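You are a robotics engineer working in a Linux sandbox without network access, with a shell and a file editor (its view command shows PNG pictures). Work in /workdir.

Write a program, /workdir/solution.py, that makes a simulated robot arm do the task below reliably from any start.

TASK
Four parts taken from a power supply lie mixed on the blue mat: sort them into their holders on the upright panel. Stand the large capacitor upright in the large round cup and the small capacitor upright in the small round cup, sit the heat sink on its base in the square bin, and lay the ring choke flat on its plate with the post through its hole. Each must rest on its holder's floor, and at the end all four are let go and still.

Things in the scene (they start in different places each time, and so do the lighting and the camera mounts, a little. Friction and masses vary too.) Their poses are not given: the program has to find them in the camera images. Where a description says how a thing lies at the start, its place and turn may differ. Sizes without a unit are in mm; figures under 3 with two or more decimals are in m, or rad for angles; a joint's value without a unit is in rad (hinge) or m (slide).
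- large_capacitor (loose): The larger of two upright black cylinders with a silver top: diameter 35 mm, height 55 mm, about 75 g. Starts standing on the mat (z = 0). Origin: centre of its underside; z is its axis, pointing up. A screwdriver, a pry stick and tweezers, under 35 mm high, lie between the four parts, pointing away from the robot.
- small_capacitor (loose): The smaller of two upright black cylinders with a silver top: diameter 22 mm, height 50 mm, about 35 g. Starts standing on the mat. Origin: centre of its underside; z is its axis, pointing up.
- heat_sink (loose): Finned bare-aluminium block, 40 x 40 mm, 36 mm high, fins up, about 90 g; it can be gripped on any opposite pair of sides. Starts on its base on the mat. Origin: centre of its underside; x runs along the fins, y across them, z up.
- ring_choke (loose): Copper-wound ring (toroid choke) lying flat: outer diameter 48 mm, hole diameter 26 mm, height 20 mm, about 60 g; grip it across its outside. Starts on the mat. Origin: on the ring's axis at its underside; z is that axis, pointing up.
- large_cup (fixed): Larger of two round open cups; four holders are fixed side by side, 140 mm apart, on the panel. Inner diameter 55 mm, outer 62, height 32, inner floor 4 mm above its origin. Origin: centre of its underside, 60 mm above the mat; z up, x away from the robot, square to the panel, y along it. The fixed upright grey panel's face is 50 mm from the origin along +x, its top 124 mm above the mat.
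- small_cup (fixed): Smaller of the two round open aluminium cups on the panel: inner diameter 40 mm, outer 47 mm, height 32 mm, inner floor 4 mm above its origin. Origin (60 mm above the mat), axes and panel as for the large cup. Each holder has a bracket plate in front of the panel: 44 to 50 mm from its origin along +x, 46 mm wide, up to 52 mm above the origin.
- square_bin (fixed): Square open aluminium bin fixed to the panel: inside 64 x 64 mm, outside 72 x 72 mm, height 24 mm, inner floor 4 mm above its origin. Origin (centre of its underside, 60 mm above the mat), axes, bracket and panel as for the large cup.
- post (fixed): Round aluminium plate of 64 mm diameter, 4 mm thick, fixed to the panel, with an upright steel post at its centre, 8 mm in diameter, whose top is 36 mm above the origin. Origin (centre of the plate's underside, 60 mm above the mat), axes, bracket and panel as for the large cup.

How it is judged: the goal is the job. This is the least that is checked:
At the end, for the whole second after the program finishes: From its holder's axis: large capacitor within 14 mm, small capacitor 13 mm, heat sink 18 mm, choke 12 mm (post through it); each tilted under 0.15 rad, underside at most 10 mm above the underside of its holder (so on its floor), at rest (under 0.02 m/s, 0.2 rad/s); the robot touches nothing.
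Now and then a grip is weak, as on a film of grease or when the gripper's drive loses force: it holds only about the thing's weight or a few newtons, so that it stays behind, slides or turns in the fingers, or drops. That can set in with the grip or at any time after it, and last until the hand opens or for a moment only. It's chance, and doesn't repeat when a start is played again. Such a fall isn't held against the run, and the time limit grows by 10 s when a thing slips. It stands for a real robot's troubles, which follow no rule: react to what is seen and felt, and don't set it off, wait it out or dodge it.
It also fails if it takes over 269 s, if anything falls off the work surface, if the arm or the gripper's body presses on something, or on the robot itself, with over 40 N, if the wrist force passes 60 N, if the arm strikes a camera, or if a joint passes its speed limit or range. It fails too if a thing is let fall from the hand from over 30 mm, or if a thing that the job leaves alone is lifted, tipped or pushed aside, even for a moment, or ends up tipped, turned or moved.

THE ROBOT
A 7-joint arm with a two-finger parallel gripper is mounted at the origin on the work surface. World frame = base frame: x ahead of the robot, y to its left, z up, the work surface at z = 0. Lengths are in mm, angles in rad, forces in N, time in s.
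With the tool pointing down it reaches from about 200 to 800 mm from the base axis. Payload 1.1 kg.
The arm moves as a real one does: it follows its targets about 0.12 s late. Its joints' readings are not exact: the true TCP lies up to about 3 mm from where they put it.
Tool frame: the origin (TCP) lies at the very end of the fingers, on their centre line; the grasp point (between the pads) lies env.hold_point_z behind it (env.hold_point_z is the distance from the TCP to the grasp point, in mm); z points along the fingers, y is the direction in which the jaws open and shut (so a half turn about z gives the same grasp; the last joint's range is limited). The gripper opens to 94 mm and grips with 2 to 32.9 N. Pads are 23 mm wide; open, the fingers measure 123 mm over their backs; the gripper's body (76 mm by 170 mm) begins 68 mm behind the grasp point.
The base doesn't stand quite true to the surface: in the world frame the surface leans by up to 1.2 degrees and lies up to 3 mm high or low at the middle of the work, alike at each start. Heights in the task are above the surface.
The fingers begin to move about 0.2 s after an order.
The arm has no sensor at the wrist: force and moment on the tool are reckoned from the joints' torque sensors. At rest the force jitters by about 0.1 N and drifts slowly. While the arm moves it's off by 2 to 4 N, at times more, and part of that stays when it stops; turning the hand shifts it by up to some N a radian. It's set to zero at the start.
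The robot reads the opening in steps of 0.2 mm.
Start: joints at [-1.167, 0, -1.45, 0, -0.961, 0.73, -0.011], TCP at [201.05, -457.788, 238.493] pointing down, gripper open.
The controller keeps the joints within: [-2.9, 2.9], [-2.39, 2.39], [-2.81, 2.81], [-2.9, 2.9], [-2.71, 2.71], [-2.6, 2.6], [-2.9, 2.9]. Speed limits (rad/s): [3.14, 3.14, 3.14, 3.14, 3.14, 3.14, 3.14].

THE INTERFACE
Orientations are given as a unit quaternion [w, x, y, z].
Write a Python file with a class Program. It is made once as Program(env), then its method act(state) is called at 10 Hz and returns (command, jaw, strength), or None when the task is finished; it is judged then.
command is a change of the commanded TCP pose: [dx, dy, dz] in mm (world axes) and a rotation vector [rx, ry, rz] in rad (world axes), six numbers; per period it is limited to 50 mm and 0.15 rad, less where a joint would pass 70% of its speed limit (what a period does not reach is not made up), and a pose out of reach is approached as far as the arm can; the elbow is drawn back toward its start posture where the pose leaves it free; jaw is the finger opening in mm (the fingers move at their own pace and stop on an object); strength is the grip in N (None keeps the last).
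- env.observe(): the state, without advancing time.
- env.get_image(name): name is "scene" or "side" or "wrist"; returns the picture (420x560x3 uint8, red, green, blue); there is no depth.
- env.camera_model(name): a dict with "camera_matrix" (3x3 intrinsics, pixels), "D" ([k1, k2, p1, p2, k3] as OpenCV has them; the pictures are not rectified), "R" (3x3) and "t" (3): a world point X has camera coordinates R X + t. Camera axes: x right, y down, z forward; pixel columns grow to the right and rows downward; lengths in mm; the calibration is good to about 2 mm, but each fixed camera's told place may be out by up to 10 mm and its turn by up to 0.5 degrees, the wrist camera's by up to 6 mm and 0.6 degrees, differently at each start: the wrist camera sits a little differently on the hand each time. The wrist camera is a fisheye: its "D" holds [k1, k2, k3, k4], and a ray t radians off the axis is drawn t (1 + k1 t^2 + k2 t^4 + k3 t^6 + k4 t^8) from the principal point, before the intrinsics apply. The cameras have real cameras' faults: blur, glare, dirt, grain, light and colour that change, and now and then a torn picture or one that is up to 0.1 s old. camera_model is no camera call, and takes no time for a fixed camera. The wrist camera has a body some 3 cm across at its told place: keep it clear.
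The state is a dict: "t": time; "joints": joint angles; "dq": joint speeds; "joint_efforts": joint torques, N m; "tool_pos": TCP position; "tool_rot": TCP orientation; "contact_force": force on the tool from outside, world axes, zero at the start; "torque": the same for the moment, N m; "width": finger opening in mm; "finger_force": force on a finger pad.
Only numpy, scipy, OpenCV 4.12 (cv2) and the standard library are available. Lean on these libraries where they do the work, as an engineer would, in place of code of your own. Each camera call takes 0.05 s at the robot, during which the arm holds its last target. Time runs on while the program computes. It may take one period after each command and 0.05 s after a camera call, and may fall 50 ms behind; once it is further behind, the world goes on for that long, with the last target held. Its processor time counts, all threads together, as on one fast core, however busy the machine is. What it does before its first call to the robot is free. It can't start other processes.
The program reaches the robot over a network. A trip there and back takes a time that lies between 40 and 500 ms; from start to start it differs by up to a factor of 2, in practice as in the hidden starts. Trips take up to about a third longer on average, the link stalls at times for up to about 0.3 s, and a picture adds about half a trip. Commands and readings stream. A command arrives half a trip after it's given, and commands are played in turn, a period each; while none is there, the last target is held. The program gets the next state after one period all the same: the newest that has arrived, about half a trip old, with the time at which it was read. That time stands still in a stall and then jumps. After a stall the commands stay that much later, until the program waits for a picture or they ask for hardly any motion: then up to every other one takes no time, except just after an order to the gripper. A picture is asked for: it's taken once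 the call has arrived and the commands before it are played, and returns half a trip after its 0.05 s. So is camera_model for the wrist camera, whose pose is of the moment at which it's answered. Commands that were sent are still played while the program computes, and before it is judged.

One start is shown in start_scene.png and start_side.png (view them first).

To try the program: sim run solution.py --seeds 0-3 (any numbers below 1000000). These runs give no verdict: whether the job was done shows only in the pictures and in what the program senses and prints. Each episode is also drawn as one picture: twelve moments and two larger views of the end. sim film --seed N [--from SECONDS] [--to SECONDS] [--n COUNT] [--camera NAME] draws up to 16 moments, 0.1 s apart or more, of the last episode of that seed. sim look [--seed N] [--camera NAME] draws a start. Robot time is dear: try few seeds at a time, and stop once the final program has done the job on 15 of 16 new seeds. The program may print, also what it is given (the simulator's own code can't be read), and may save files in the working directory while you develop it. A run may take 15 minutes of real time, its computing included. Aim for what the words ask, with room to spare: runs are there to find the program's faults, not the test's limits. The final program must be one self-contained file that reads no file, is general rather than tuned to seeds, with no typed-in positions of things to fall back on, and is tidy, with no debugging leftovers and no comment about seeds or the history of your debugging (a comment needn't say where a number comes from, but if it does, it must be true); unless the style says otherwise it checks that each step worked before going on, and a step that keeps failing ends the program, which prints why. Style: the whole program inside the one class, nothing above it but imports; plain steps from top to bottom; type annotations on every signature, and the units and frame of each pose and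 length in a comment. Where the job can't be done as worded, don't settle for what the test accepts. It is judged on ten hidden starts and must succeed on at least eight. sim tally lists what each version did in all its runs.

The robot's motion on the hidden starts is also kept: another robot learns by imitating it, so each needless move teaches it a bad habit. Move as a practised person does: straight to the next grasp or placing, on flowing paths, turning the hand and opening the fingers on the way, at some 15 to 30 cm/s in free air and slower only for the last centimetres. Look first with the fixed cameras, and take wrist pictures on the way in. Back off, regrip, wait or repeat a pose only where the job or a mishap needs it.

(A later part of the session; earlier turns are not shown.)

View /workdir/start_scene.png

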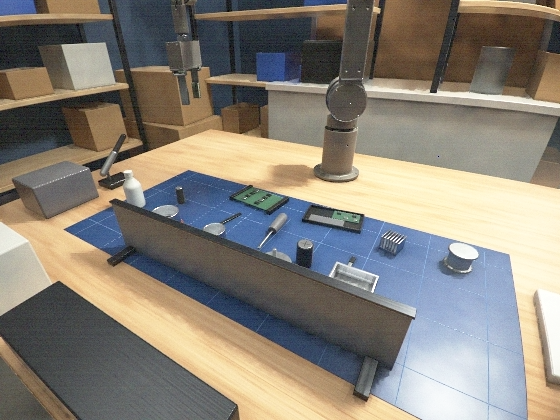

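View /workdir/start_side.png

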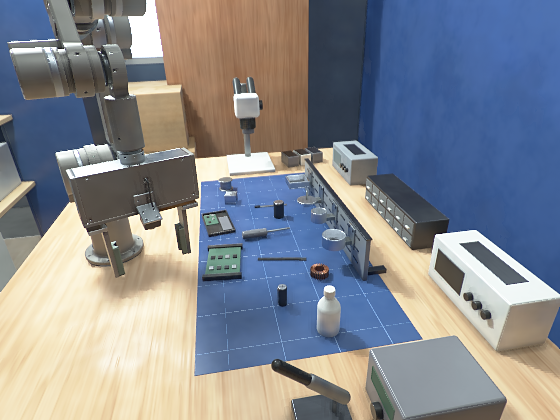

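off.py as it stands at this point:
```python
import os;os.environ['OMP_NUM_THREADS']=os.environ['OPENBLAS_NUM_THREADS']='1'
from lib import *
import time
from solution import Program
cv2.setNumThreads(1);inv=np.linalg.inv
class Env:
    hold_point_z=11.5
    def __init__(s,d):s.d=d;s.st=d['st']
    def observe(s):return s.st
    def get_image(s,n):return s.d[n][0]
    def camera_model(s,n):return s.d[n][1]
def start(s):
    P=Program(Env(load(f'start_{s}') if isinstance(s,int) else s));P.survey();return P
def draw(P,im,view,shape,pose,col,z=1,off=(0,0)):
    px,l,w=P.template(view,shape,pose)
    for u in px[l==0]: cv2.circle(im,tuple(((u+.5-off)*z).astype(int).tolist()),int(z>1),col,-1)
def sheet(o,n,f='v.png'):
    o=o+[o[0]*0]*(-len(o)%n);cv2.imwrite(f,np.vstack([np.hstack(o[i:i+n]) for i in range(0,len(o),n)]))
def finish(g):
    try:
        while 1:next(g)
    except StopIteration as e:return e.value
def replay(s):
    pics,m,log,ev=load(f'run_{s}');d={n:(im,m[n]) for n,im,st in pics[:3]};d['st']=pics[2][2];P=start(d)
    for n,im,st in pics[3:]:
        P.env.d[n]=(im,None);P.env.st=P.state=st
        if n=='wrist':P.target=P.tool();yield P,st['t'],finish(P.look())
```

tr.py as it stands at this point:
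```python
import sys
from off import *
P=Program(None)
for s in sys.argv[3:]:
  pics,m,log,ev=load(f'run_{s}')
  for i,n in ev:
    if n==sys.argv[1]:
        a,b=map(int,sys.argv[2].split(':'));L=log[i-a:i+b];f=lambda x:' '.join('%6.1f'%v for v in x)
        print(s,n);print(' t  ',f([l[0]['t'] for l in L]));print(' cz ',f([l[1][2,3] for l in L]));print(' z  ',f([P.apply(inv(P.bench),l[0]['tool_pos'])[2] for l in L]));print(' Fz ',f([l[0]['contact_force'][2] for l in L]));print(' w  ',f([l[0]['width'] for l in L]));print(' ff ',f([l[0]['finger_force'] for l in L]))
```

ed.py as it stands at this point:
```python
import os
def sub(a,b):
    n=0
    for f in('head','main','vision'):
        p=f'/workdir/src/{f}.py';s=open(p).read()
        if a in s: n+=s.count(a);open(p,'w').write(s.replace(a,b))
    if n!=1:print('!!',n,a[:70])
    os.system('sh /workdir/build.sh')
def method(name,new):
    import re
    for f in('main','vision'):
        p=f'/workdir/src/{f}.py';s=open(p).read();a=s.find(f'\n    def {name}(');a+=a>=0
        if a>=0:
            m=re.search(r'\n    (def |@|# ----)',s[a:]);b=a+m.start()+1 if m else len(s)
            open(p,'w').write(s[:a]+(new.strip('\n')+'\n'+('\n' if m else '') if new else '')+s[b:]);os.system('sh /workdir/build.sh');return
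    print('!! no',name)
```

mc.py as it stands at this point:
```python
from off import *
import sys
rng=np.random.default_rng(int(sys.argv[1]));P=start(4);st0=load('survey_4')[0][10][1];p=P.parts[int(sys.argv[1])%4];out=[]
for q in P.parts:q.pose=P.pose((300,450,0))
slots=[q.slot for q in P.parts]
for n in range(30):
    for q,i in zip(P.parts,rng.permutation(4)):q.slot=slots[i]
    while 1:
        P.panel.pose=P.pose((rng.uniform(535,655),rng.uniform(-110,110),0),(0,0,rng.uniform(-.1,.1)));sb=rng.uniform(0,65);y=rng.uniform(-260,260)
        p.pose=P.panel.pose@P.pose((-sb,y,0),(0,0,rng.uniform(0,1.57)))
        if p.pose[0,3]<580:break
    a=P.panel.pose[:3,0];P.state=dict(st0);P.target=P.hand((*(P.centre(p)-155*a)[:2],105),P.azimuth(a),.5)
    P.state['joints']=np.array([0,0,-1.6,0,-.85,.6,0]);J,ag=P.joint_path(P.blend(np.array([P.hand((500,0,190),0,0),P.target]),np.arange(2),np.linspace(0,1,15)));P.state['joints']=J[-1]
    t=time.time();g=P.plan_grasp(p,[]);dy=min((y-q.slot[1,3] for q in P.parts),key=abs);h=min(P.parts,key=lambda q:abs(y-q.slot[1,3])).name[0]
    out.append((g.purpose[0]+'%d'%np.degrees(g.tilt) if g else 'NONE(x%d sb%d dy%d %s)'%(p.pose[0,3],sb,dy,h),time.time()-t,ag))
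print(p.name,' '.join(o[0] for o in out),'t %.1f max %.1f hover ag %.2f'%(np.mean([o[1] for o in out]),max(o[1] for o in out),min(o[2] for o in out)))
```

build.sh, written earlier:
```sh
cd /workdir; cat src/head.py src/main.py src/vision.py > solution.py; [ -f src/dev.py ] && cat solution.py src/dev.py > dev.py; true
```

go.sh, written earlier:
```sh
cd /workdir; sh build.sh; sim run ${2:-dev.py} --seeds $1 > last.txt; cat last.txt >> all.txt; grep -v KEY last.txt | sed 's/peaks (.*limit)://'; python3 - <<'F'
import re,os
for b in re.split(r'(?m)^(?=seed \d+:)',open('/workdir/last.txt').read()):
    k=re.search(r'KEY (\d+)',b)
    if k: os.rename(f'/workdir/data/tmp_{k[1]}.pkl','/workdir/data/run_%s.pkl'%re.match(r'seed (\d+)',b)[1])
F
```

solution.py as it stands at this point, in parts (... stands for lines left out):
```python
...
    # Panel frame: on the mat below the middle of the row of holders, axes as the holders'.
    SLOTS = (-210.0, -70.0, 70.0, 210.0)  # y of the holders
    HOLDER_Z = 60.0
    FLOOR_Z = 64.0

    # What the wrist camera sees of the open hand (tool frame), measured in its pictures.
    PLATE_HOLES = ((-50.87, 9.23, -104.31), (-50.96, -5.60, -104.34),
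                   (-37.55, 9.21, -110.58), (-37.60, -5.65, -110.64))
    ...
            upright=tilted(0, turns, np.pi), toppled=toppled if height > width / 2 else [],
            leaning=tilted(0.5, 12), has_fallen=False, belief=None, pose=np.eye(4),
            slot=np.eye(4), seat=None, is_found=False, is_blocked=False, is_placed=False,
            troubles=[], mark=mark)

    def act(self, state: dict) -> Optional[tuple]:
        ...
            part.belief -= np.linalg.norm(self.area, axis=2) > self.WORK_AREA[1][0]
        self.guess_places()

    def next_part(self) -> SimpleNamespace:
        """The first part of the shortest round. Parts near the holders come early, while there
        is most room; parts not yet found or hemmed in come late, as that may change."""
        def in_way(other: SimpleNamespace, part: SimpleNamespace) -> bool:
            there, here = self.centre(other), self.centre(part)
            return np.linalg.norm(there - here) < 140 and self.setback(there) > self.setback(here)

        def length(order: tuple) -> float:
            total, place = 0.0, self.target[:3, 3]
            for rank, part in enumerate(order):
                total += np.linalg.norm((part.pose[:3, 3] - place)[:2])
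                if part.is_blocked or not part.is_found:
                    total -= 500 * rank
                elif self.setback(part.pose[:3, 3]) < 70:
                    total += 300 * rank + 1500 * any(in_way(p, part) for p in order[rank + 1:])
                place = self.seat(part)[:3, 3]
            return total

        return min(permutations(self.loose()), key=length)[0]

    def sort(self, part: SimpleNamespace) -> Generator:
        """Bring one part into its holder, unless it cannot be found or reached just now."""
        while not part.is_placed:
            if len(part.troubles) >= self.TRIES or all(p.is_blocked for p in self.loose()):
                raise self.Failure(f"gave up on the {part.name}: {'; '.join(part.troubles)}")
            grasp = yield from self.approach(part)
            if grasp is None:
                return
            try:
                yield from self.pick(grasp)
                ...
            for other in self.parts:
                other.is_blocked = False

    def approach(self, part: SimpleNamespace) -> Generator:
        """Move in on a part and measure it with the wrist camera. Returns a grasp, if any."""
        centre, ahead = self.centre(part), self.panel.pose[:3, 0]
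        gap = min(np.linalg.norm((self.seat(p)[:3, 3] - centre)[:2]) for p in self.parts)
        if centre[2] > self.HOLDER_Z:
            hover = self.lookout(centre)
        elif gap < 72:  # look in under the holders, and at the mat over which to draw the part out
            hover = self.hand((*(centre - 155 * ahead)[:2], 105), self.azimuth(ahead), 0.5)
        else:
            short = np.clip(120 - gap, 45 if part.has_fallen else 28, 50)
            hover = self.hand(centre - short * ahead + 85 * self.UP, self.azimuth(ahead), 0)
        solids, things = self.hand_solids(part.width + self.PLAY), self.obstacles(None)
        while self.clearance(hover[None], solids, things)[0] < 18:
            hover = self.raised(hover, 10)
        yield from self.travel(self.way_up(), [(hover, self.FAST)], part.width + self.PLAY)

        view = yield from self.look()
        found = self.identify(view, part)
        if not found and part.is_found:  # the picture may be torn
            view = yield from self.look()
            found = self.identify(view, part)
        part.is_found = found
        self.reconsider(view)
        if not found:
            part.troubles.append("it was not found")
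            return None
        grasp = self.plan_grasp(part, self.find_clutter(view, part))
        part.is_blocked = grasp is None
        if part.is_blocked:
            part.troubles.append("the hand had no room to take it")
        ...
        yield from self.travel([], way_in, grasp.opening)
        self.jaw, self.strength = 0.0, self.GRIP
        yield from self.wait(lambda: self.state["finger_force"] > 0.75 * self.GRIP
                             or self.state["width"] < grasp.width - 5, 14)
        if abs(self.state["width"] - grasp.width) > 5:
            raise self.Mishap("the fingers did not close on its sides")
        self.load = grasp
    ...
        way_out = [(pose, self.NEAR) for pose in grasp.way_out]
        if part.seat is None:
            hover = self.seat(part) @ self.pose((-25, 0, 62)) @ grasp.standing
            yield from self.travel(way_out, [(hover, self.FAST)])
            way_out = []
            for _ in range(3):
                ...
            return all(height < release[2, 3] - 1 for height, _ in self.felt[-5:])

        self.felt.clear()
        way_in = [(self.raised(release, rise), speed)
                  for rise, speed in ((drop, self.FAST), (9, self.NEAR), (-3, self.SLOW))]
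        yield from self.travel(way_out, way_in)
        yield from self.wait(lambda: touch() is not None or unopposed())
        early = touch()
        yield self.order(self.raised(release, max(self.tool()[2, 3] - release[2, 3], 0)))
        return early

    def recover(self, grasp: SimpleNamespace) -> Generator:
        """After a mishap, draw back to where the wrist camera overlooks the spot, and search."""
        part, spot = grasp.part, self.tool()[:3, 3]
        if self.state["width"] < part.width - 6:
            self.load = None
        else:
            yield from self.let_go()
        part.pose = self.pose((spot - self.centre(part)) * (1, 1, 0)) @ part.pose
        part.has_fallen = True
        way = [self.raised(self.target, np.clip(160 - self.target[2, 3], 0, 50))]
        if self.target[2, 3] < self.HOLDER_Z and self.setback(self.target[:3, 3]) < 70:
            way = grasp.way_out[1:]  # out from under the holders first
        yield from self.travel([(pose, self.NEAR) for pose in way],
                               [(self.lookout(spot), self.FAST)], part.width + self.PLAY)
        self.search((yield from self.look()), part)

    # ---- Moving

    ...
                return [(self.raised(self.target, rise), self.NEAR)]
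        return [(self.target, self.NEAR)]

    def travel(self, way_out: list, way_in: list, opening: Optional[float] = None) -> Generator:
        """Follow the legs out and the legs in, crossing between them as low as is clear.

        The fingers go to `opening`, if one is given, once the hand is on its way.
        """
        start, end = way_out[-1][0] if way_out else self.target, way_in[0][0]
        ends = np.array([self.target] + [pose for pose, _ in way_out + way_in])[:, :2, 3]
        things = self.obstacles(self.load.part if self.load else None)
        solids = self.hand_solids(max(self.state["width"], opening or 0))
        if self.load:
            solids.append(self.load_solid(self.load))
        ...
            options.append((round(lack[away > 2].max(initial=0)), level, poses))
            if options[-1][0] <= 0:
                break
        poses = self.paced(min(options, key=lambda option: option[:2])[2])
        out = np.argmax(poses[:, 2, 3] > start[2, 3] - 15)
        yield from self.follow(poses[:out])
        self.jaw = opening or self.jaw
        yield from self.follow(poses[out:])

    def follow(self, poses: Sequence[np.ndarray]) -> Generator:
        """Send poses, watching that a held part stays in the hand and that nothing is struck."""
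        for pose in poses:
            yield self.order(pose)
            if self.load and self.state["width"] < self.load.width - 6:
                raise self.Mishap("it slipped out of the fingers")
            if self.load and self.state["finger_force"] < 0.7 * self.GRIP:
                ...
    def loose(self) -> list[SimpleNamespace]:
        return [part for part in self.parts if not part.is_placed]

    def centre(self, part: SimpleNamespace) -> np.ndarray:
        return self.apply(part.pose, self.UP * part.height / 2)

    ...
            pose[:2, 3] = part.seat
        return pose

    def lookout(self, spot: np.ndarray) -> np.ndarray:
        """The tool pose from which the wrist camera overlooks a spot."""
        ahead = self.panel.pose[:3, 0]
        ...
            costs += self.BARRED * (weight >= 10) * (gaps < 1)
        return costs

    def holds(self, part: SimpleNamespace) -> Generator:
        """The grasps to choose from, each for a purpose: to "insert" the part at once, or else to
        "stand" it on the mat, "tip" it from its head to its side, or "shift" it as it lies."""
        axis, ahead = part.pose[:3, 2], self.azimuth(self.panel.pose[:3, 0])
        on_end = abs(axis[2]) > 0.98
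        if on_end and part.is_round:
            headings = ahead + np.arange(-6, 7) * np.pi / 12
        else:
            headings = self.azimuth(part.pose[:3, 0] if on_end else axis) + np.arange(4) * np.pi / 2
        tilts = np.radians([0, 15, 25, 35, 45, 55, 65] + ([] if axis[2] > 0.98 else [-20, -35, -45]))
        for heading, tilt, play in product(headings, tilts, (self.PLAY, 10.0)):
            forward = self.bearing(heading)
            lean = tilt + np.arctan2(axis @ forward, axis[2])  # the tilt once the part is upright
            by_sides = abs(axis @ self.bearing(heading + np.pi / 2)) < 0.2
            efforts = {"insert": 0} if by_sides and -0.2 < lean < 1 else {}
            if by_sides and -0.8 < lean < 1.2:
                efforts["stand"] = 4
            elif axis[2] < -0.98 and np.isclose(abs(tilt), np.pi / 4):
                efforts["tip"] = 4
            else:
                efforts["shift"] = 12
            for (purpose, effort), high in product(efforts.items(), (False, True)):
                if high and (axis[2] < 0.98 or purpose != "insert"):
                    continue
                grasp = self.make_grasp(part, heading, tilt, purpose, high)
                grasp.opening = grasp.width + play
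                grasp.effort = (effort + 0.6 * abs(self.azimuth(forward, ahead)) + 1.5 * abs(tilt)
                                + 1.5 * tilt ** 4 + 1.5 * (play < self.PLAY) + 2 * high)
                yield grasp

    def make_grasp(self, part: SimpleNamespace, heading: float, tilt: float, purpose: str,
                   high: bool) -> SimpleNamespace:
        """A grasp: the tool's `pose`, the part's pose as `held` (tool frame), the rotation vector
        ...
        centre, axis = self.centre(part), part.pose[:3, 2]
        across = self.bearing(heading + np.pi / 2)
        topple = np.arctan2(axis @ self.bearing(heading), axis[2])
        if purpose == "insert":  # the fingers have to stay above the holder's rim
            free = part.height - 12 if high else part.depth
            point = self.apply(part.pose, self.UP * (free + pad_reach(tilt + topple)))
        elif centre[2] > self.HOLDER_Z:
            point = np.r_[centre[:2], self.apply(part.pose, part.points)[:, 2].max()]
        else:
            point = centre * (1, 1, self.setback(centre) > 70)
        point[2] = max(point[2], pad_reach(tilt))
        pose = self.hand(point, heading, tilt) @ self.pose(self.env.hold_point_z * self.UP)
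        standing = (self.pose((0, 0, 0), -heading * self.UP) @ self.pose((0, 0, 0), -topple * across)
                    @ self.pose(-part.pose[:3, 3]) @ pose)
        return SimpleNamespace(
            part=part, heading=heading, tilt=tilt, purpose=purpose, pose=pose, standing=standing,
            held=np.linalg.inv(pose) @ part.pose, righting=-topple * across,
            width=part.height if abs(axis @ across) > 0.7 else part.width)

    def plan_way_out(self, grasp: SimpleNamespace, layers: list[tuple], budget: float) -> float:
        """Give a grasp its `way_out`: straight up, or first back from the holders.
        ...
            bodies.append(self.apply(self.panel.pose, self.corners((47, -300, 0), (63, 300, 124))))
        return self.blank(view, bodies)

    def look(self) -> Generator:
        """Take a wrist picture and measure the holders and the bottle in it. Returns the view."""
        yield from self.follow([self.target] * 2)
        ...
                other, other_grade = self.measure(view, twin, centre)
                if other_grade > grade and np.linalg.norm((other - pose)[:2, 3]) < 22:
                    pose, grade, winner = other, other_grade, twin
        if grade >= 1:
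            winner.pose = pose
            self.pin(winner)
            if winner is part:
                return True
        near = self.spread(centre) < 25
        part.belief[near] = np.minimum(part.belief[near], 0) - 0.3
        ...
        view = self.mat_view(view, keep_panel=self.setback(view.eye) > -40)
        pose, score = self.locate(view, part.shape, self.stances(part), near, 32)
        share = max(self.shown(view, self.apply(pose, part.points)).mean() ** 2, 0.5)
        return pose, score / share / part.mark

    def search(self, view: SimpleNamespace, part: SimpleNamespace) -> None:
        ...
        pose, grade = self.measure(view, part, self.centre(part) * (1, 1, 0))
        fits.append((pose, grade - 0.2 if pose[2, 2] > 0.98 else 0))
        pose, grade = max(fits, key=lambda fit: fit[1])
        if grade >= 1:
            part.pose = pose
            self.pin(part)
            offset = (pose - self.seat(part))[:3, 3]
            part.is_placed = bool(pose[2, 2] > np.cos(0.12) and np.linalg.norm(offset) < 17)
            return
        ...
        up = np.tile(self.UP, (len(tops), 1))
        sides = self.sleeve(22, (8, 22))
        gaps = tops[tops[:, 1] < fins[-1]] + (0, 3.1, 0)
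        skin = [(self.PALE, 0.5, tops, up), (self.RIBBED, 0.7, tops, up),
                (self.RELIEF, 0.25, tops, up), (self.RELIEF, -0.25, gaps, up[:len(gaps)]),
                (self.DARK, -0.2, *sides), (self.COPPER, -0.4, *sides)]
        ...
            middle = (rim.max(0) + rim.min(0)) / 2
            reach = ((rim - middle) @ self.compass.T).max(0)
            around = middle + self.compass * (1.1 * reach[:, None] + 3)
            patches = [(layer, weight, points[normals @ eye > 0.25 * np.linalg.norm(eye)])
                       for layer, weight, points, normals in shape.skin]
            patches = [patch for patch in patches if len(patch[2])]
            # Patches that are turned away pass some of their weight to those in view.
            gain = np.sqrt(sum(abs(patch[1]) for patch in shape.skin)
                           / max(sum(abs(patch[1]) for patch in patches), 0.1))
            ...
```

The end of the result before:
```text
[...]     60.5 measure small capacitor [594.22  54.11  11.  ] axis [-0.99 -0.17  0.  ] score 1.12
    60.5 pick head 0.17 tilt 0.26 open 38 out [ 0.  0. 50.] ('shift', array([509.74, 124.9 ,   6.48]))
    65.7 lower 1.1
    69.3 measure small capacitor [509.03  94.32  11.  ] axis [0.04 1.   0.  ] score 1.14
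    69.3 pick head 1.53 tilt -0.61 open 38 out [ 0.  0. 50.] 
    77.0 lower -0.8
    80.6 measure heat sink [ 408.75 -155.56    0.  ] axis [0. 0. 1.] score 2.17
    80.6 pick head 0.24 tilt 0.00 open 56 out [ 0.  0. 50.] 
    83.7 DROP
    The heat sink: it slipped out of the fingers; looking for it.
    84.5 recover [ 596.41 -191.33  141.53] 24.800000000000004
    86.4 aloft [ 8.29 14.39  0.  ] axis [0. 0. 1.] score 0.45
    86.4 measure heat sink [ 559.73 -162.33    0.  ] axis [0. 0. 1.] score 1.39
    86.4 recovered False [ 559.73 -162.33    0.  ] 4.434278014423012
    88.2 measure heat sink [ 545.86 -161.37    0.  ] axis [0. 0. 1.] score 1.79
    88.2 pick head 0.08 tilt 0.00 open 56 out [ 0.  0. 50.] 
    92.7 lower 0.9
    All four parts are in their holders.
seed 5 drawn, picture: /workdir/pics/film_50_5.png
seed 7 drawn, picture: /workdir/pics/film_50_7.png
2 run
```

```bash
cd /workdir; cat > ends.py <<'E'
import sys,glob,os,cv2,numpy as np
from off import sheet,load
o=[]
for s in sys.argv[1:]:
    f=max(glob.glob(f'pics/film_*_{s}.png'),key=os.path.getmtime);im=cv2.imread(f);end=im[675:,600:]
    a=cv2.resize([p[1] for p in load(f'run_{s}')[0] if p[0]=='side'][0][...,::-1],(600,450))
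    a,b=[cv2.resize(x[155:385,205:435],None,fx=2,fy=2,interpolation=2) for x in(a,end)]
    a,b=[np.clip(x*(125/x.mean()),0,255).astype('u1') for x in(a,b)]
    cv2.putText(a,s,(3,20),0,.7,(0,0,255),2);o.append(np.hstack([a,b]))
sheet(o,2)
E
python3 ends.py 5 7
```

View /workdir/v.png

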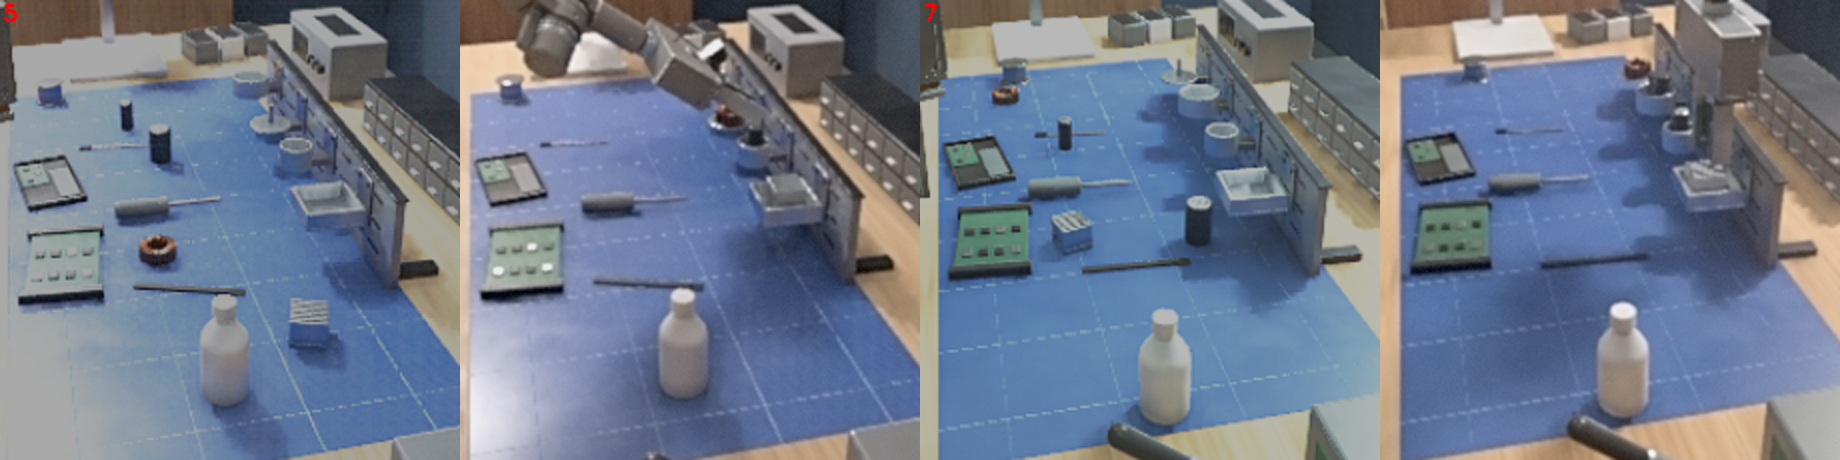

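```bash
cd /workdir; cat > t14.py <<'E'
from off import *
o=[]
W={'5':{44.3:(1,588,228),47.9:(1,588,228),55.5:(1,510,244),71.9:(2,560,172),75.5:(2,560,172),84.6:(2,512,173)},'7':{15.8:(1,558,-220),22.8:(1,500,-150),57.1:(2,568,52),60.5:(2,568,52),69.3:(2,510,119),86.4:(3,550,-162)}}
for s in W:
  for P,t,v in replay(s):
    w=W[s].get(round(t,1))
    if w:
        c=P.project(v,np.array([*w[1:],15.])).round();x=v.image[...,::-1]*(110/v.image.mean())
        o.append(cv2.resize(cv2.getRectSubPix(np.clip(x,0,255).astype('u1'),(111,111),tuple(c)),None,fx=2,fy=2,interpolation=2))
sheet(o,6)
E
python3 t14.py; cp data/run_5.pkl data/run_5d.pkl; cp data/run_7.pkl data/run_7d.pkl; python3 tr.py lower 14:1 13 | grep -v ' t '
```

View /workdir/v.png

```text
13 lower
 cz    67.3   65.2   64.5   64.5   64.5   64.5   64.5   64.5   64.5   64.5   64.5   64.5   64.5   67.5   67.5
 z    126.7  119.1  107.7   99.3   87.9   78.2   72.7   68.0   66.8   66.3   66.0   65.8   65.7   65.5   65.5
 Fz     0.1    1.4   -0.9    0.2    0.9    0.7    0.6    0.5    1.2    1.2    1.5    1.4    1.1    1.0    0.8
 w     47.6   47.6   47.6   47.6   47.6   47.6   47.6   47.6   47.6   47.6   47.6   47.6   47.6   47.6   47.6
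 ff     8.9    8.9    8.9    8.9    8.9    8.9    8.9    8.9    8.9    8.9    8.9    8.9    8.9    8.9    8.9
13 lower
 cz   155.9  150.5  140.3  127.0  114.4  104.8   98.5   94.9   93.0   92.5   92.5   92.5   92.5  101.3  101.3
 z    158.3  158.3  158.3  158.3  158.4  158.3  157.6  155.0  145.9  136.1  127.1  113.9  104.4  101.3  101.2
 Fz    -0.5   -0.5   -0.4   -0.4   -0.7   -1.1   -0.8   -0.9    1.2   -1.1    1.5    0.5   -0.1   18.7   20.0
 w     21.1   21.1   21.1   21.1   21.1   21.1   21.1   21.1   21.1   21.1   21.1   21.1   21.1   21.1   21.1
 ff    32.0   32.0   32.0   32.0   32.0   32.0   32.0   32.0   32.0   32.0   32.0   32.0   32.0   32.0   32.0
```

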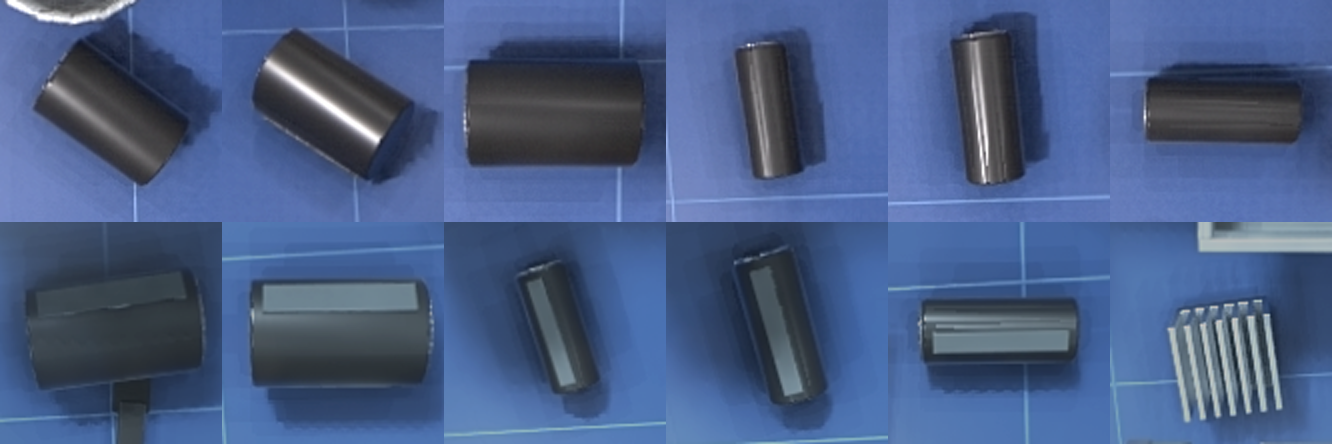

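```bash
cd /workdir; python3 - <<'E'
from ed import *
method('next_part','''
    def next_part(self) -> SimpleNamespace:
        """The first part of the shortest round.

        Parts near the holders come early, while there is most room, but after any part that stands
        before them. Parts not yet found come late, as they may show on the way.
        """
        def stands_before(other: SimpleNamespace, part: SimpleNamespace) -> bool:
            there, here = self.centre(other), self.centre(part)
            return (np.linalg.norm(there - here) < 140
                    and self.setback(there) > self.setback(here) + 15)

        def length(order: tuple) -> float:
            total, place = 0.0, self.target[:3, 3]
            for rank, part in enumerate(order):
                total += np.linalg.norm((self.centre(part) - place)[:2])
                if self.holder_gap(self.centre(part)) < self.CLOSE:
                    total += 300 * rank + 1500 * any(stands_before(p, part) for p in order[rank:])
                elif not part.is_found:
                    total -= 500 * rank
                place = self.seat(part)[:3, 3]
            return total

        orders = [order for order in permutations(self.loose()) if not order[0].is_blocked]
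        if not orders:
            raise self.Failure(f"the hand has no room to take the {self.loose()[0].name}")
        return min(orders, key=length)[0]
''')
sub(" or all(p.is_blocked for p in self.loose())","")
sub("    FLOOR_Z = 64.0\n","    FLOOR_Z = 64.0\n    CLOSE = 72.0  # a part nearer than this to a holder's axis may have to be drawn out\n")
sub("    def lookout(self",'''    def holder_gap(self, point: np.ndarray) -> float:
        """How far a point is from the nearest holder's axis."""
        return min(np.linalg.norm((self.seat(part)[:3, 3] - point)[:2]) for part in self.parts)

    def lookout(self''')
method('approach','''
    def approach(self, part: SimpleNamespace) -> Generator:
        """Move in on a part and measure it with the wrist camera. Returns a grasp, if any."""
        centre, ahead = self.centre(part), self.panel.pose[:3, 0]
        if centre[2] > self.HOLDER_Z:
            hover = self.lookout(centre)
        elif self.holder_gap(centre) < self.CLOSE:
            hover = self.slant_view(centre, -ahead)
        else:
            short = np.clip(120 - self.holder_gap(centre), 45 if part.has_fallen else 28, 50)
            hover = self.hand(centre - short * ahead + 85 * self.UP, self.azimuth(ahead), 0)
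        view = yield from self.look_from(hover, self.way_up(), part)
        found = self.identify(view, part)
        if part.is_found and not found:  # the picture may be torn
            view = yield from self.look()
            found = self.identify(view, part)
        part.is_found = found
        self.reconsider(view)
        if not found:
            part.troubles.append("it was not found")
            return None
        clutter = self.find_clutter(view, part)
        if abs(part.pose[2, 2]) < 0.5 and not part.is_top_known:
            yield from self.tell_ends(part)
        grasp = self.plan_grasp(part, clutter)
        part.is_blocked = grasp is None
        return grasp
''')
sub("    def lookout(self",'''    def slant_view(self, spot: np.ndarray, side: np.ndarray) -> np.ndarray:
        """The tool pose from which the wrist camera sees a spot from one side, in under any
        holder, together with the mat on that side."""
        ahead = self.panel.pose[:3, 0]
        frontal = abs(side @ ahead)
        place = spot + (135 + 20 * frontal) * side - 35 * (1 - frontal) * ahead
        return self.hand((*place[:2], 105), self.azimuth(ahead), 0.5 * frontal)

    def lookout(self''')
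sub("    def look(self",'''    def look_from(self, pose: np.ndarray, way_out: list, part: SimpleNamespace) -> Generator:
        """Go to a pose, or as low over it as is clear, opening the fingers for a part, and look."""
        solids, things = self.hand_solids(part.width + self.PLAY), self.obstacles(None)
        while self.clearance(pose[None], solids, things)[0] < 18:
            pose = self.raised(pose, 10)
        yield from self.travel(way_out, [(pose, self.FAST)], part.width + self.PLAY)
        return (yield from self.look())

    def tell_ends(self, part: SimpleNamespace) -> Generator:
        """Look at one end of a part that lies on its side, to tell its top from its underside."""
        centre, axis = self.centre(part), part.pose[:3, 2]
        side = axis * np.copysign(1, -axis @ centre)
        view = yield from self.look_from(self.slant_view(centre, side), [], part)
        if part.is_round:
            face = self.disc(part.width * np.array([0.15, 0.3]), part.height * (side @ axis > 0))[0]
            dark = np.median(self.sample(view, view.features[self.DARK], self.apply(part.pose, face)))
            print("END", dark, side)
            if (dark < 0.5) != (side @ axis > 0):
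                part.pose = self.end_for_end(part, part.pose)
        else:
            pose, grade = self.measure(view, part, centre)
            if grade >= 1:
                part.pose = pose
        part.is_top_known = True

    def look(self''')
sub("    def centre(self",'''    def end_for_end(self, part: SimpleNamespace, pose: np.ndarray) -> np.ndarray:
        return pose @ self.pose(part.height * self.UP, (np.pi, 0, 0))

    def centre(self''')
sub("""        if grade >= 1:
            winner.pose = pose
""","""        if grade >= 1:
            if winner.is_top_known and pose[:3, 2] @ winner.pose[:3, 2] < -0.5:
                pose = self.end_for_end(winner, pose)
            winner.pose = pose
""")
sub("        part.has_fallen = True\n","        part.has_fallen, part.is_top_known = True, False\n")
sub("troubles=[], mark=mark)","is_top_known=True, troubles=[], mark=mark)")
sub("""        yield from self.travel([(pose, self.NEAR) for pose in way],
                               [(self.lookout(spot), self.FAST)], part.width + self.PLAY)
        self.search((yield from self.look()), part)
""","""        view = yield from self.look_from(self.lookout(spot), [(p, self.NEAR) for p in way], part)
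        self.search(view, part)
""")
method('holds','''
    def holds(self, part: SimpleNamespace) -> Generator:
        """The grasps to choose from, each for a purpose: to "insert" the part at once, or else to
        "stand" it on the mat, "tip" it from its head to its side, or "shift" it as it lies."""
        axis, ahead = part.pose[:3, 2], self.azimuth(self.panel.pose[:3, 0])
        on_end, upright = abs(axis[2]) > 0.98, axis[2] > 0.98
        if on_end and part.is_round:
            headings = ahead + np.arange(-6, 7) * np.pi / 12
        else:
            turns = np.arange(0, 2 * np.pi, np.pi / (4 if upright else 2))
            headings = self.azimuth(part.pose[:3, 0] if on_end else axis) + turns
        tilts = np.radians([0, 15, 25, 35, 45, 55, 65] + ([] if upright else [-20, -35, -45]))
        for heading, tilt, high in product(headings, tilts, {False, upright}):
            forward = self.bearing(heading)
            lean = tilt + np.arctan2(axis @ forward, axis[2])  # the tilt once the part is upright
            by_sides = abs(axis @ self.bearing(heading + np.pi / 2)) < 0.2
            by_corners = upright and not part.is_round and 0.3 < abs(part.pose[:3, 0] @ forward) < 0.9
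            efforts = {"insert": 0} if by_sides and not by_corners and -0.2 < lean < 1 else {}
            if by_sides and -0.8 < lean < 1.2:
                efforts["stand"] = 4 + 3 * by_corners
            elif axis[2] < -0.98 and np.isclose(abs(tilt), np.pi / 4):
                efforts["tip"] = 4
            else:
                efforts["shift"] = 12
            for purpose, effort in efforts.items():
                grasp = self.make_grasp(part, heading, tilt, purpose, high)
                effort += 0.6 * abs(self.azimuth(forward, ahead)) + 1.5 * (abs(tilt) + tilt ** 4)
                for play, care in ((self.PLAY, 0), (10, 1.5)):
                    yield SimpleNamespace(**vars(grasp), opening=grasp.width + play,
                                          effort=effort + care + 2 * high)
''')
sub("""        elif centre[2] > self.HOLDER_Z:
            point = np.r_""","""        elif high or centre[2] > self.HOLDER_Z:
            point = np.r_""")
sub("""        else:
            point = centre * (1, 1, self.setback(centre) > 70)
""","""        elif self.holder_gap(centre) < self.CLOSE:  # low, and no further in than is needed
            is_flat = not part.is_round and width < part.width + 1
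            point = centre * (1, 1, 0) - (14 if is_flat else 4) * self.bearing(heading)
        else:
            point = centre
""")
sub("""        if purpose == "insert":  # the f""","""        extent = abs(across @ part.pose[:3, :3])
        width = part.height * extent[2] + part.width * np.linalg.norm(extent[:2], 1 + part.is_round)
        if purpose == "insert":  # the f""")
sub(""",
            width=part.height if abs(axis @ across) > 0.7 else part.width)""",", width=width)")
sub('self.state["width"] < grasp.width - 5, 14)','self.state["width"] < grasp.part.width - 6, 14)')
sub('if abs(self.state["width"] - grasp.width) > 5:','if not grasp.part.width - 6 < self.state["width"] < grasp.width + 5:')
sub("self.load.width - 6","self.load.part.width - 6")
# metal faces
sub("""            patches = [(layer, weight, points[normals @ eye > 0.25 * np.linalg.norm(eye)])
                       for layer, weight, points, normals in shape.skin]
            patches = [patch for patch in patches if len(patch[2])]
""","""            patches = []
            for layer, weight, points, normals in shape.skin:
                seen = normals @ eye > 0.25 * np.linalg.norm(eye)
                if layer == self.PALE and shape is not self.bottle.shape:
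                    seen &= normals @ pose[2, :3] > 0.7  # upright metal mirrors the mat
                if seen.any():
                    patches.append((layer, weight, points[seen]))
""")
sub("""        skin = [(self.PALE, 0.5, tops, up), (self""","""        flats = np.repeat([(0, 1, 0), (0, -1, 0), (0, 0, -1)], 8, axis=0)
        spots = np.tile(self.corners((-13, -13, -11), (13, 13, 11)), (3, 1))
        spots = np.where(flats, flats * (20, 20, 18), spots) + 18 * self.UP
        skin = [(self.PALE, 0.5, np.r_[tops, spots], np.r_[up, flats]), (self""")
sub("return pose, score / share / part.mark","return pose, score / share / (part.mark if pose[2, 2] > 0.98 or part.is_round else 0.7)")
sub("""        way_in = [(self.raised(release, rise), speed)
                  for rise, speed in ((drop, self.FAST), (9, self.NEAR), (-3, self.SLOW))]
        yield from self.travel(way_out, way_in)
        yield from self.wait(lambda: touch() is not None or unopposed())
""","""        way_in = [(self.raised(release, rise), speed)
                  for rise, speed in ((drop, self.FAST), (9, self.NEAR), (-3, self.SLOW))]
        poses = self.route(way_out, way_in)
        last = np.flatnonzero(poses[:, 2, 3] > release[2, 3] + 16)[-1] + 2
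        yield from self.follow(poses[:last])
        if self.strength > self.GRIP:  # the part may have slid down, and touch early
            yield from self.wait(lambda: touch() is not None, 8)
        if self.strength == self.GRIP or touch() is None:
            yield from self.follow(poses[last:])
            yield from self.wait(lambda: touch() is not None or unopposed())
""")
s=open('src/main.py').read()
a=s.index("    def travel(");b=s.index("        start, end = way_out")
s=s[:a]+'''    def route(self, way_out: list, way_in: list, opening: float = 0.0) -> np.ndarray:
        """The path along the legs out and the legs in, crossing between them as low as is clear."""
'''+s[b:]
a=s.index("        poses = self.paced(min(options");b=s.index("    def follow(")
s=s[:a]+'''        return self.paced(min(options, key=lambda option: option[:2])[2])

    def travel(self, way_out: list, way_in: list, opening: float) -> Generator:
        """Follow a route, and set the fingers to `opening` once they are out."""
        poses = self.route(way_out, way_in, opening)
        out = np.argmax(poses[:, 2, 3] > way_out[-1][0][2, 3] - 15) if way_out else 0
        yield from self.follow(poses[:out])
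        self.jaw = opening
        yield from self.follow(poses[out:])

'''+s[b:]
s=s.replace("opening or 0)","opening)").replace("self.travel(way_out, [(hover, self.FAST)])","self.follow(self.route(way_out, [(hover, self.FAST)]))")
open('src/main.py','w').write(s)
E
sh build.sh; for i in 0 1 2 3; do python3 mc.py $i | sed 's/ i[0-9]*//g' & done; wait
echo "dict(l=8,s=9,h=8)" > drops.txt; sh go.sh 13 | cut -c1-150 | grep -v aloft;  sh go.sh 7,9 inj.py | cut -c1-150| grep -v 'aloft\|score 0.[0-4]\|looking'
```

```text
heat sink s35 s45 s25 s65 s35 s45 s35 s35 t 0.2 max 0.5 hover ag 0.10
ring choke NONE(x535 sb2 dy-42 h) t 0.2 max 0.7 hover ag 0.10
small capacitor s35 s45 s35 s55 NONE(x560 sb2 dy-36 s) s35 s45 s25 s35 s25 s35 s35 s55 s35 s14 t 0.3 max 0.6 hover ag 0.10
large capacitor s45 s55 s55 t 0.4 max 1.0 hover ag 0.10
seed 13: ran (48.98 s, 2.46 s of it while the program computed)
   {'wrist_N': 11.5, 'joint_speed': 0.46}
  printed:
    2.8 survey [582.51 -73.25] [('r', [468, 256], 1.9), ('l', [572, -68], 1.0), ('s', [488, 16], 2.0), ('h', [544, -196], 0.6)]
    6.0 measure heat sink [ 548.41 -190.19    0.  ] axis [0. 0. 1.] score 2.00
    6.0 pick head 6.46 tilt 0.00 open 73 out [ 0.  0. 50.] ('stand', array([ 500.41, -202.19,   24.5 ]))
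    11.0 lower 1.2
    13.5 measure heat sink [ 499.66 -203.18    0.  ] axis [0. 0. 1.] score 2.21
    13.5 pick head 5.68 tilt 0.00 open 56 out [ 0.  0. 50.] 
    18.8 lower 1.0
    21.5 measure small capacitor [491.6   13.68   0.  ] axis [0. 0. 1.] score 1.46
    21.5 measure large capacitor [486.45  13.86   0.  ] axis [0. 0. 1.] score 0.29
    21.5 pick head -0.05 tilt 0.00 open 38 out [ 0.  0. 50.] 
    26.6 lower 0.6
    29.7 measure large capacitor [572.51 -64.8    0.  ] axis [0. 0. 1.] score 1.78
    29.7 pick head 1.26 tilt 0.00 open 51 out [ 0.  0. 50.] 
    36.5 lower 0.9
    41.0 measure ring choke [474.27 255.29   0.  ] axis [0. 0. 1.] score 1.73
    41.0 pick head -0.05 tilt 0.00 open 64 out [ 0.  0. 50.] 
    45.7 lower 1.0
    All four parts are in their holders.
seed 13 drawn, picture: /workdir/pics/film_51_13.png
1 run
seed 7: ran (100.28 s, 7.08 s of it while the program computed)
   {'wrist_N': 35.23, 'joint_speed': 0.47}
  printed:
    2.3 survey [637.17  17.84] [('r', [356, 344], 1.5), ('l', [564, -176], 2.2), ('s', [432, 124], 1.8), ('h', [408, -156], 1.8)]
    5.8 measure large capacitor [ 569.86 -181.35    0.  ] axis [0. 0. 1.] score 1.46
    5.8 measure small capacitor [ 567.71 -175.86    0.  ] axis [0. 0. 1.] score 0.69
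    5.8 pick head -0.05 tilt 0.00 open 51 out [-25.   1.  50.] 
    9.2 DROP
    10.0 recover [ 564.58 -108.4   133.14] 21.328
    12.2 measure large capacitor [ 548.45 -109.55   17.5 ] axis [-0. -1.  0.] score 0.56
    12.2 recovered False [ 552. -220.    0.] 1.8320752421607316
    15.9 measure large capacitor [ 556.95 -248.26   17.5 ] axis [-0.08  1.    0.  ] score 1.13
    END 0.57183766 [-0.08  1.    0.  ]
    17.8 pick head -1.50 tilt -0.61 open 51 out [-25.   1.  50.] 
    20.8 recover [ 551.54 -236.53   26.64] 51.088
    24.5 measure large capacitor [ 579.37 -192.22   17.5 ] axis [-0.38 -0.92  0.  ] score 1.31
    24.5 recovered False [ 584. -196.    0.] 1.1712360476634414
    28.2 measure large capacitor [ 580.2  -195.54   17.5 ] axis [-0.42 -0.91  0.  ] score 1.14
    END 0.0 [-0.42 -0.91  0.  ]
    30.3 pick head -2.01 tilt -0.61 open 51 out [-25.   1.  50.] 
    39.0 lower 13.3
    39.0 recover [658.78  77.84 118.26] 35.464000000000006
    42.6 measure large capacitor [682.21  71.72  55.  ] axis [ 0. -0. -1.] score 0.59
    42.6 recovered True [649.19  83.1   64.  ] 4.503638486340021
    45.7 measure ring choke [363.21 339.84   0.  ] axis [0. 0. 1.] score 1.14
    45.7 pick head -0.06 tilt 0.00 open 64 out [ 0.  0. 50.] 
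    50.8 lower 0.6
    54.0 measure small capacitor [439.62 120.45   0.  ] axis [0. 0. 1.] score 1.50
    54.0 pick head -0.06 tilt 0.00 open 38 out [ 0.  0. 50.] 
    56.9 DROP
    57.7 recover [557.59  14.51 131.66] 14.384
    59.7 measure small capacitor [591.77  56.32  11.  ] axis [-0.98 -0.22  0.  ] score 1.11
    59.7 recovered False [564.  52.   0.] 1.251267170906067
    62.8 measure small capacitor [545.82  43.73  11.  ] axis [0.98 0.2  0.  ] score 1.10
    END 1.0 [-0.98 -0.2  -0.  ]
    64.8 pick head 0.21 tilt 0.26 open 38 out [ 0.  0. 50.] ('shift', array([510.48, 123.8 ,   6.48]))
    70.0 lower 1.3
    73.7 measure small capacitor [508.77  93.05  11.  ] axis [0.08 1.   0.  ] score 1.10
    73.7 pick head 1.49 tilt -0.61 open 38 out [ 0.  0. 50.] 
    81.2 lower -0.2
    84.7 measure heat sink [ 407.83 -155.33    0.  ] axis [0. 0. 1.] score 2.16
    84.7 pick head 0.25 tilt 0.00 open 56 out [ 0.  0. 50.] 
    87.6 DROP
    88.4 recover [ 538.51 -181.34  123.19] 31.0
    90.4 measure heat sink [ 503.89 -173.74    0.  ] axis [0. 0. 1.] score 2.28
    90.4 recovered False [ 503.89 -173.74    0.  ] 4.419615029049063
    92.3 measure heat sink [ 504.77 -172.49    0.  ] axis [0. 0. 1.] score 2.11
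    92.3 pick head 0.12 tilt 0.00 open 56 out [ 0.  0. 50.] 
    97.2 lower 0.9
    All four parts are in their holders.
seed 9: ran (87.83 s, 8.87 s of it while the program computed)
   {'wrist_N': 10.78, 'joint_speed': 0.47}
  printed:
    3.3 survey [642.74 -62.49] [('r', [500, -164], 2.6), ('l', [392, 328], 2.0), ('s', [532, -20], 2.2), ('h', [428, -12], 0.9)]
    7.1 measure ring choke [ 506.72 -162.24    0.  ] axis [0. 0. 1.] score 1.59
    7.1 pick head 0.06 tilt 0.00 open 64 out [ 0.  0. 50.] 
    13.7 lower 0.9
    16.9 measure small capacitor [537.95 -20.38   0.  ] axis [0. 0. 1.] score 1.36
    16.9 pick head 0.06 tilt 0.00 open 38 out [ 0.  0. 50.] 
    19.9 DROP
    21.5 recover [ 656.37 -130.45  108.29] 0.496
    23.5 measure small capacitor [ 689.01 -108.55   11.  ] axis [-0.98  0.22  0.  ] score 1.35
    23.5 recovered False [ 660. -108.    0.] 1.765489088531635
    28.0 measure small capacitor [641.35 -98.1   11.  ] axis [ 0.98 -0.2   0.  ] score 1.45
    28.0 measure large capacitor [ 656.51 -104.1     0.  ] axis [0. 0. 1.] score 1.01
    END 0.8642615 [-0.98  0.2  -0.  ]
    32.8 measure large capacitor [399.4  328.36   0.  ] axis [0. 0. 1.] score 1.42
    32.8 measure small capacitor [378.86 313.3   11.  ] axis [0.99 0.11 0.  ] score 0.57
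    32.8 pick head 0.06 tilt 0.00 open 51 out [ 0.  0. 50.] 
    35.9 DROP
    36.9 recover [464.23 188.11 102.78] 16.616000000000003
    39.4 measure large capacitor [438.81 205.9   17.5 ] axis [ 0. -1.  0.] score 0.75
    39.4 recovered False [ 644. -124.    0.] 0.7315008575897921
    44.4 measure large capacitor [ 650.34 -104.96   55.  ] axis [ 0.  0. -1.] score 1.07
    44.4 measure small capacitor [641.9  -98.69  11.  ] axis [ 0.98 -0.21  0.  ] score 1.45
    45.6 measure large capacitor [ 651.67 -104.81   55.  ] axis [ 0.  0. -1.] score 1.09
    45.6 measure small capacitor [641.41 -97.89  11.  ] axis [ 0.98 -0.2   0.  ] score 1.43
    47.6 measure small capacitor [641.54 -97.41  11.  ] axis [ 0.98 -0.21  0.  ] score 1.49
    47.6 measure large capacitor [ 655.33 -104.12   55.  ] axis [ 0. -0. -1.] score 1.18
    50.0 measure heat sink [432.41 -14.05   0.  ] axis [0. 0. 1.] score 2.20
    50.0 pick head 6.82 tilt 0.00 open 56 out [ 0.  0. 50.] 
    53.5 DROP
    54.5 recover [552.23  80.66 122.31] 18.352
    56.8 measure heat sink [520.62  53.08   0.  ] axis [0. 0. 1.] score 1.14
    56.8 recovered False [496.  40.   0.] 1.0348632574081422
    63.4 measure heat sink [503.43  47.48   0.  ] axis [0. 0. 1.] score 2.11
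    63.4 pick head 6.70 tilt 0.00 open 56 out [ 0.  0. 50.] 
    69.0 lower 0.7
    72.4 measure large capacitor [517.03 265.05  17.5 ] axis [-0.89 -0.46  0.  ] score 1.28
    72.4 measure small capacitor [520.56 256.76  11.  ] axis [-0.83 -0.56  0.  ] score 0.91
    END 1.0 [-0.89 -0.46  0.  ]
    74.9 pick head 0.48 tilt -0.61 open 51 out [ 0.  0. 50.] 
    82.5 lower 1.0
    86.0 measure small capacitor [636.23 -93.72  11.  ] axis [ 0.99 -0.13  0.  ] score 1.33
    Stopped: the hand has no room to take the small capacitor.
seed 7 drawn, picture: /workdir/pics/film_53_7.png
seed 9 drawn, picture: /workdir/pics/film_53_9.png
2 run
```

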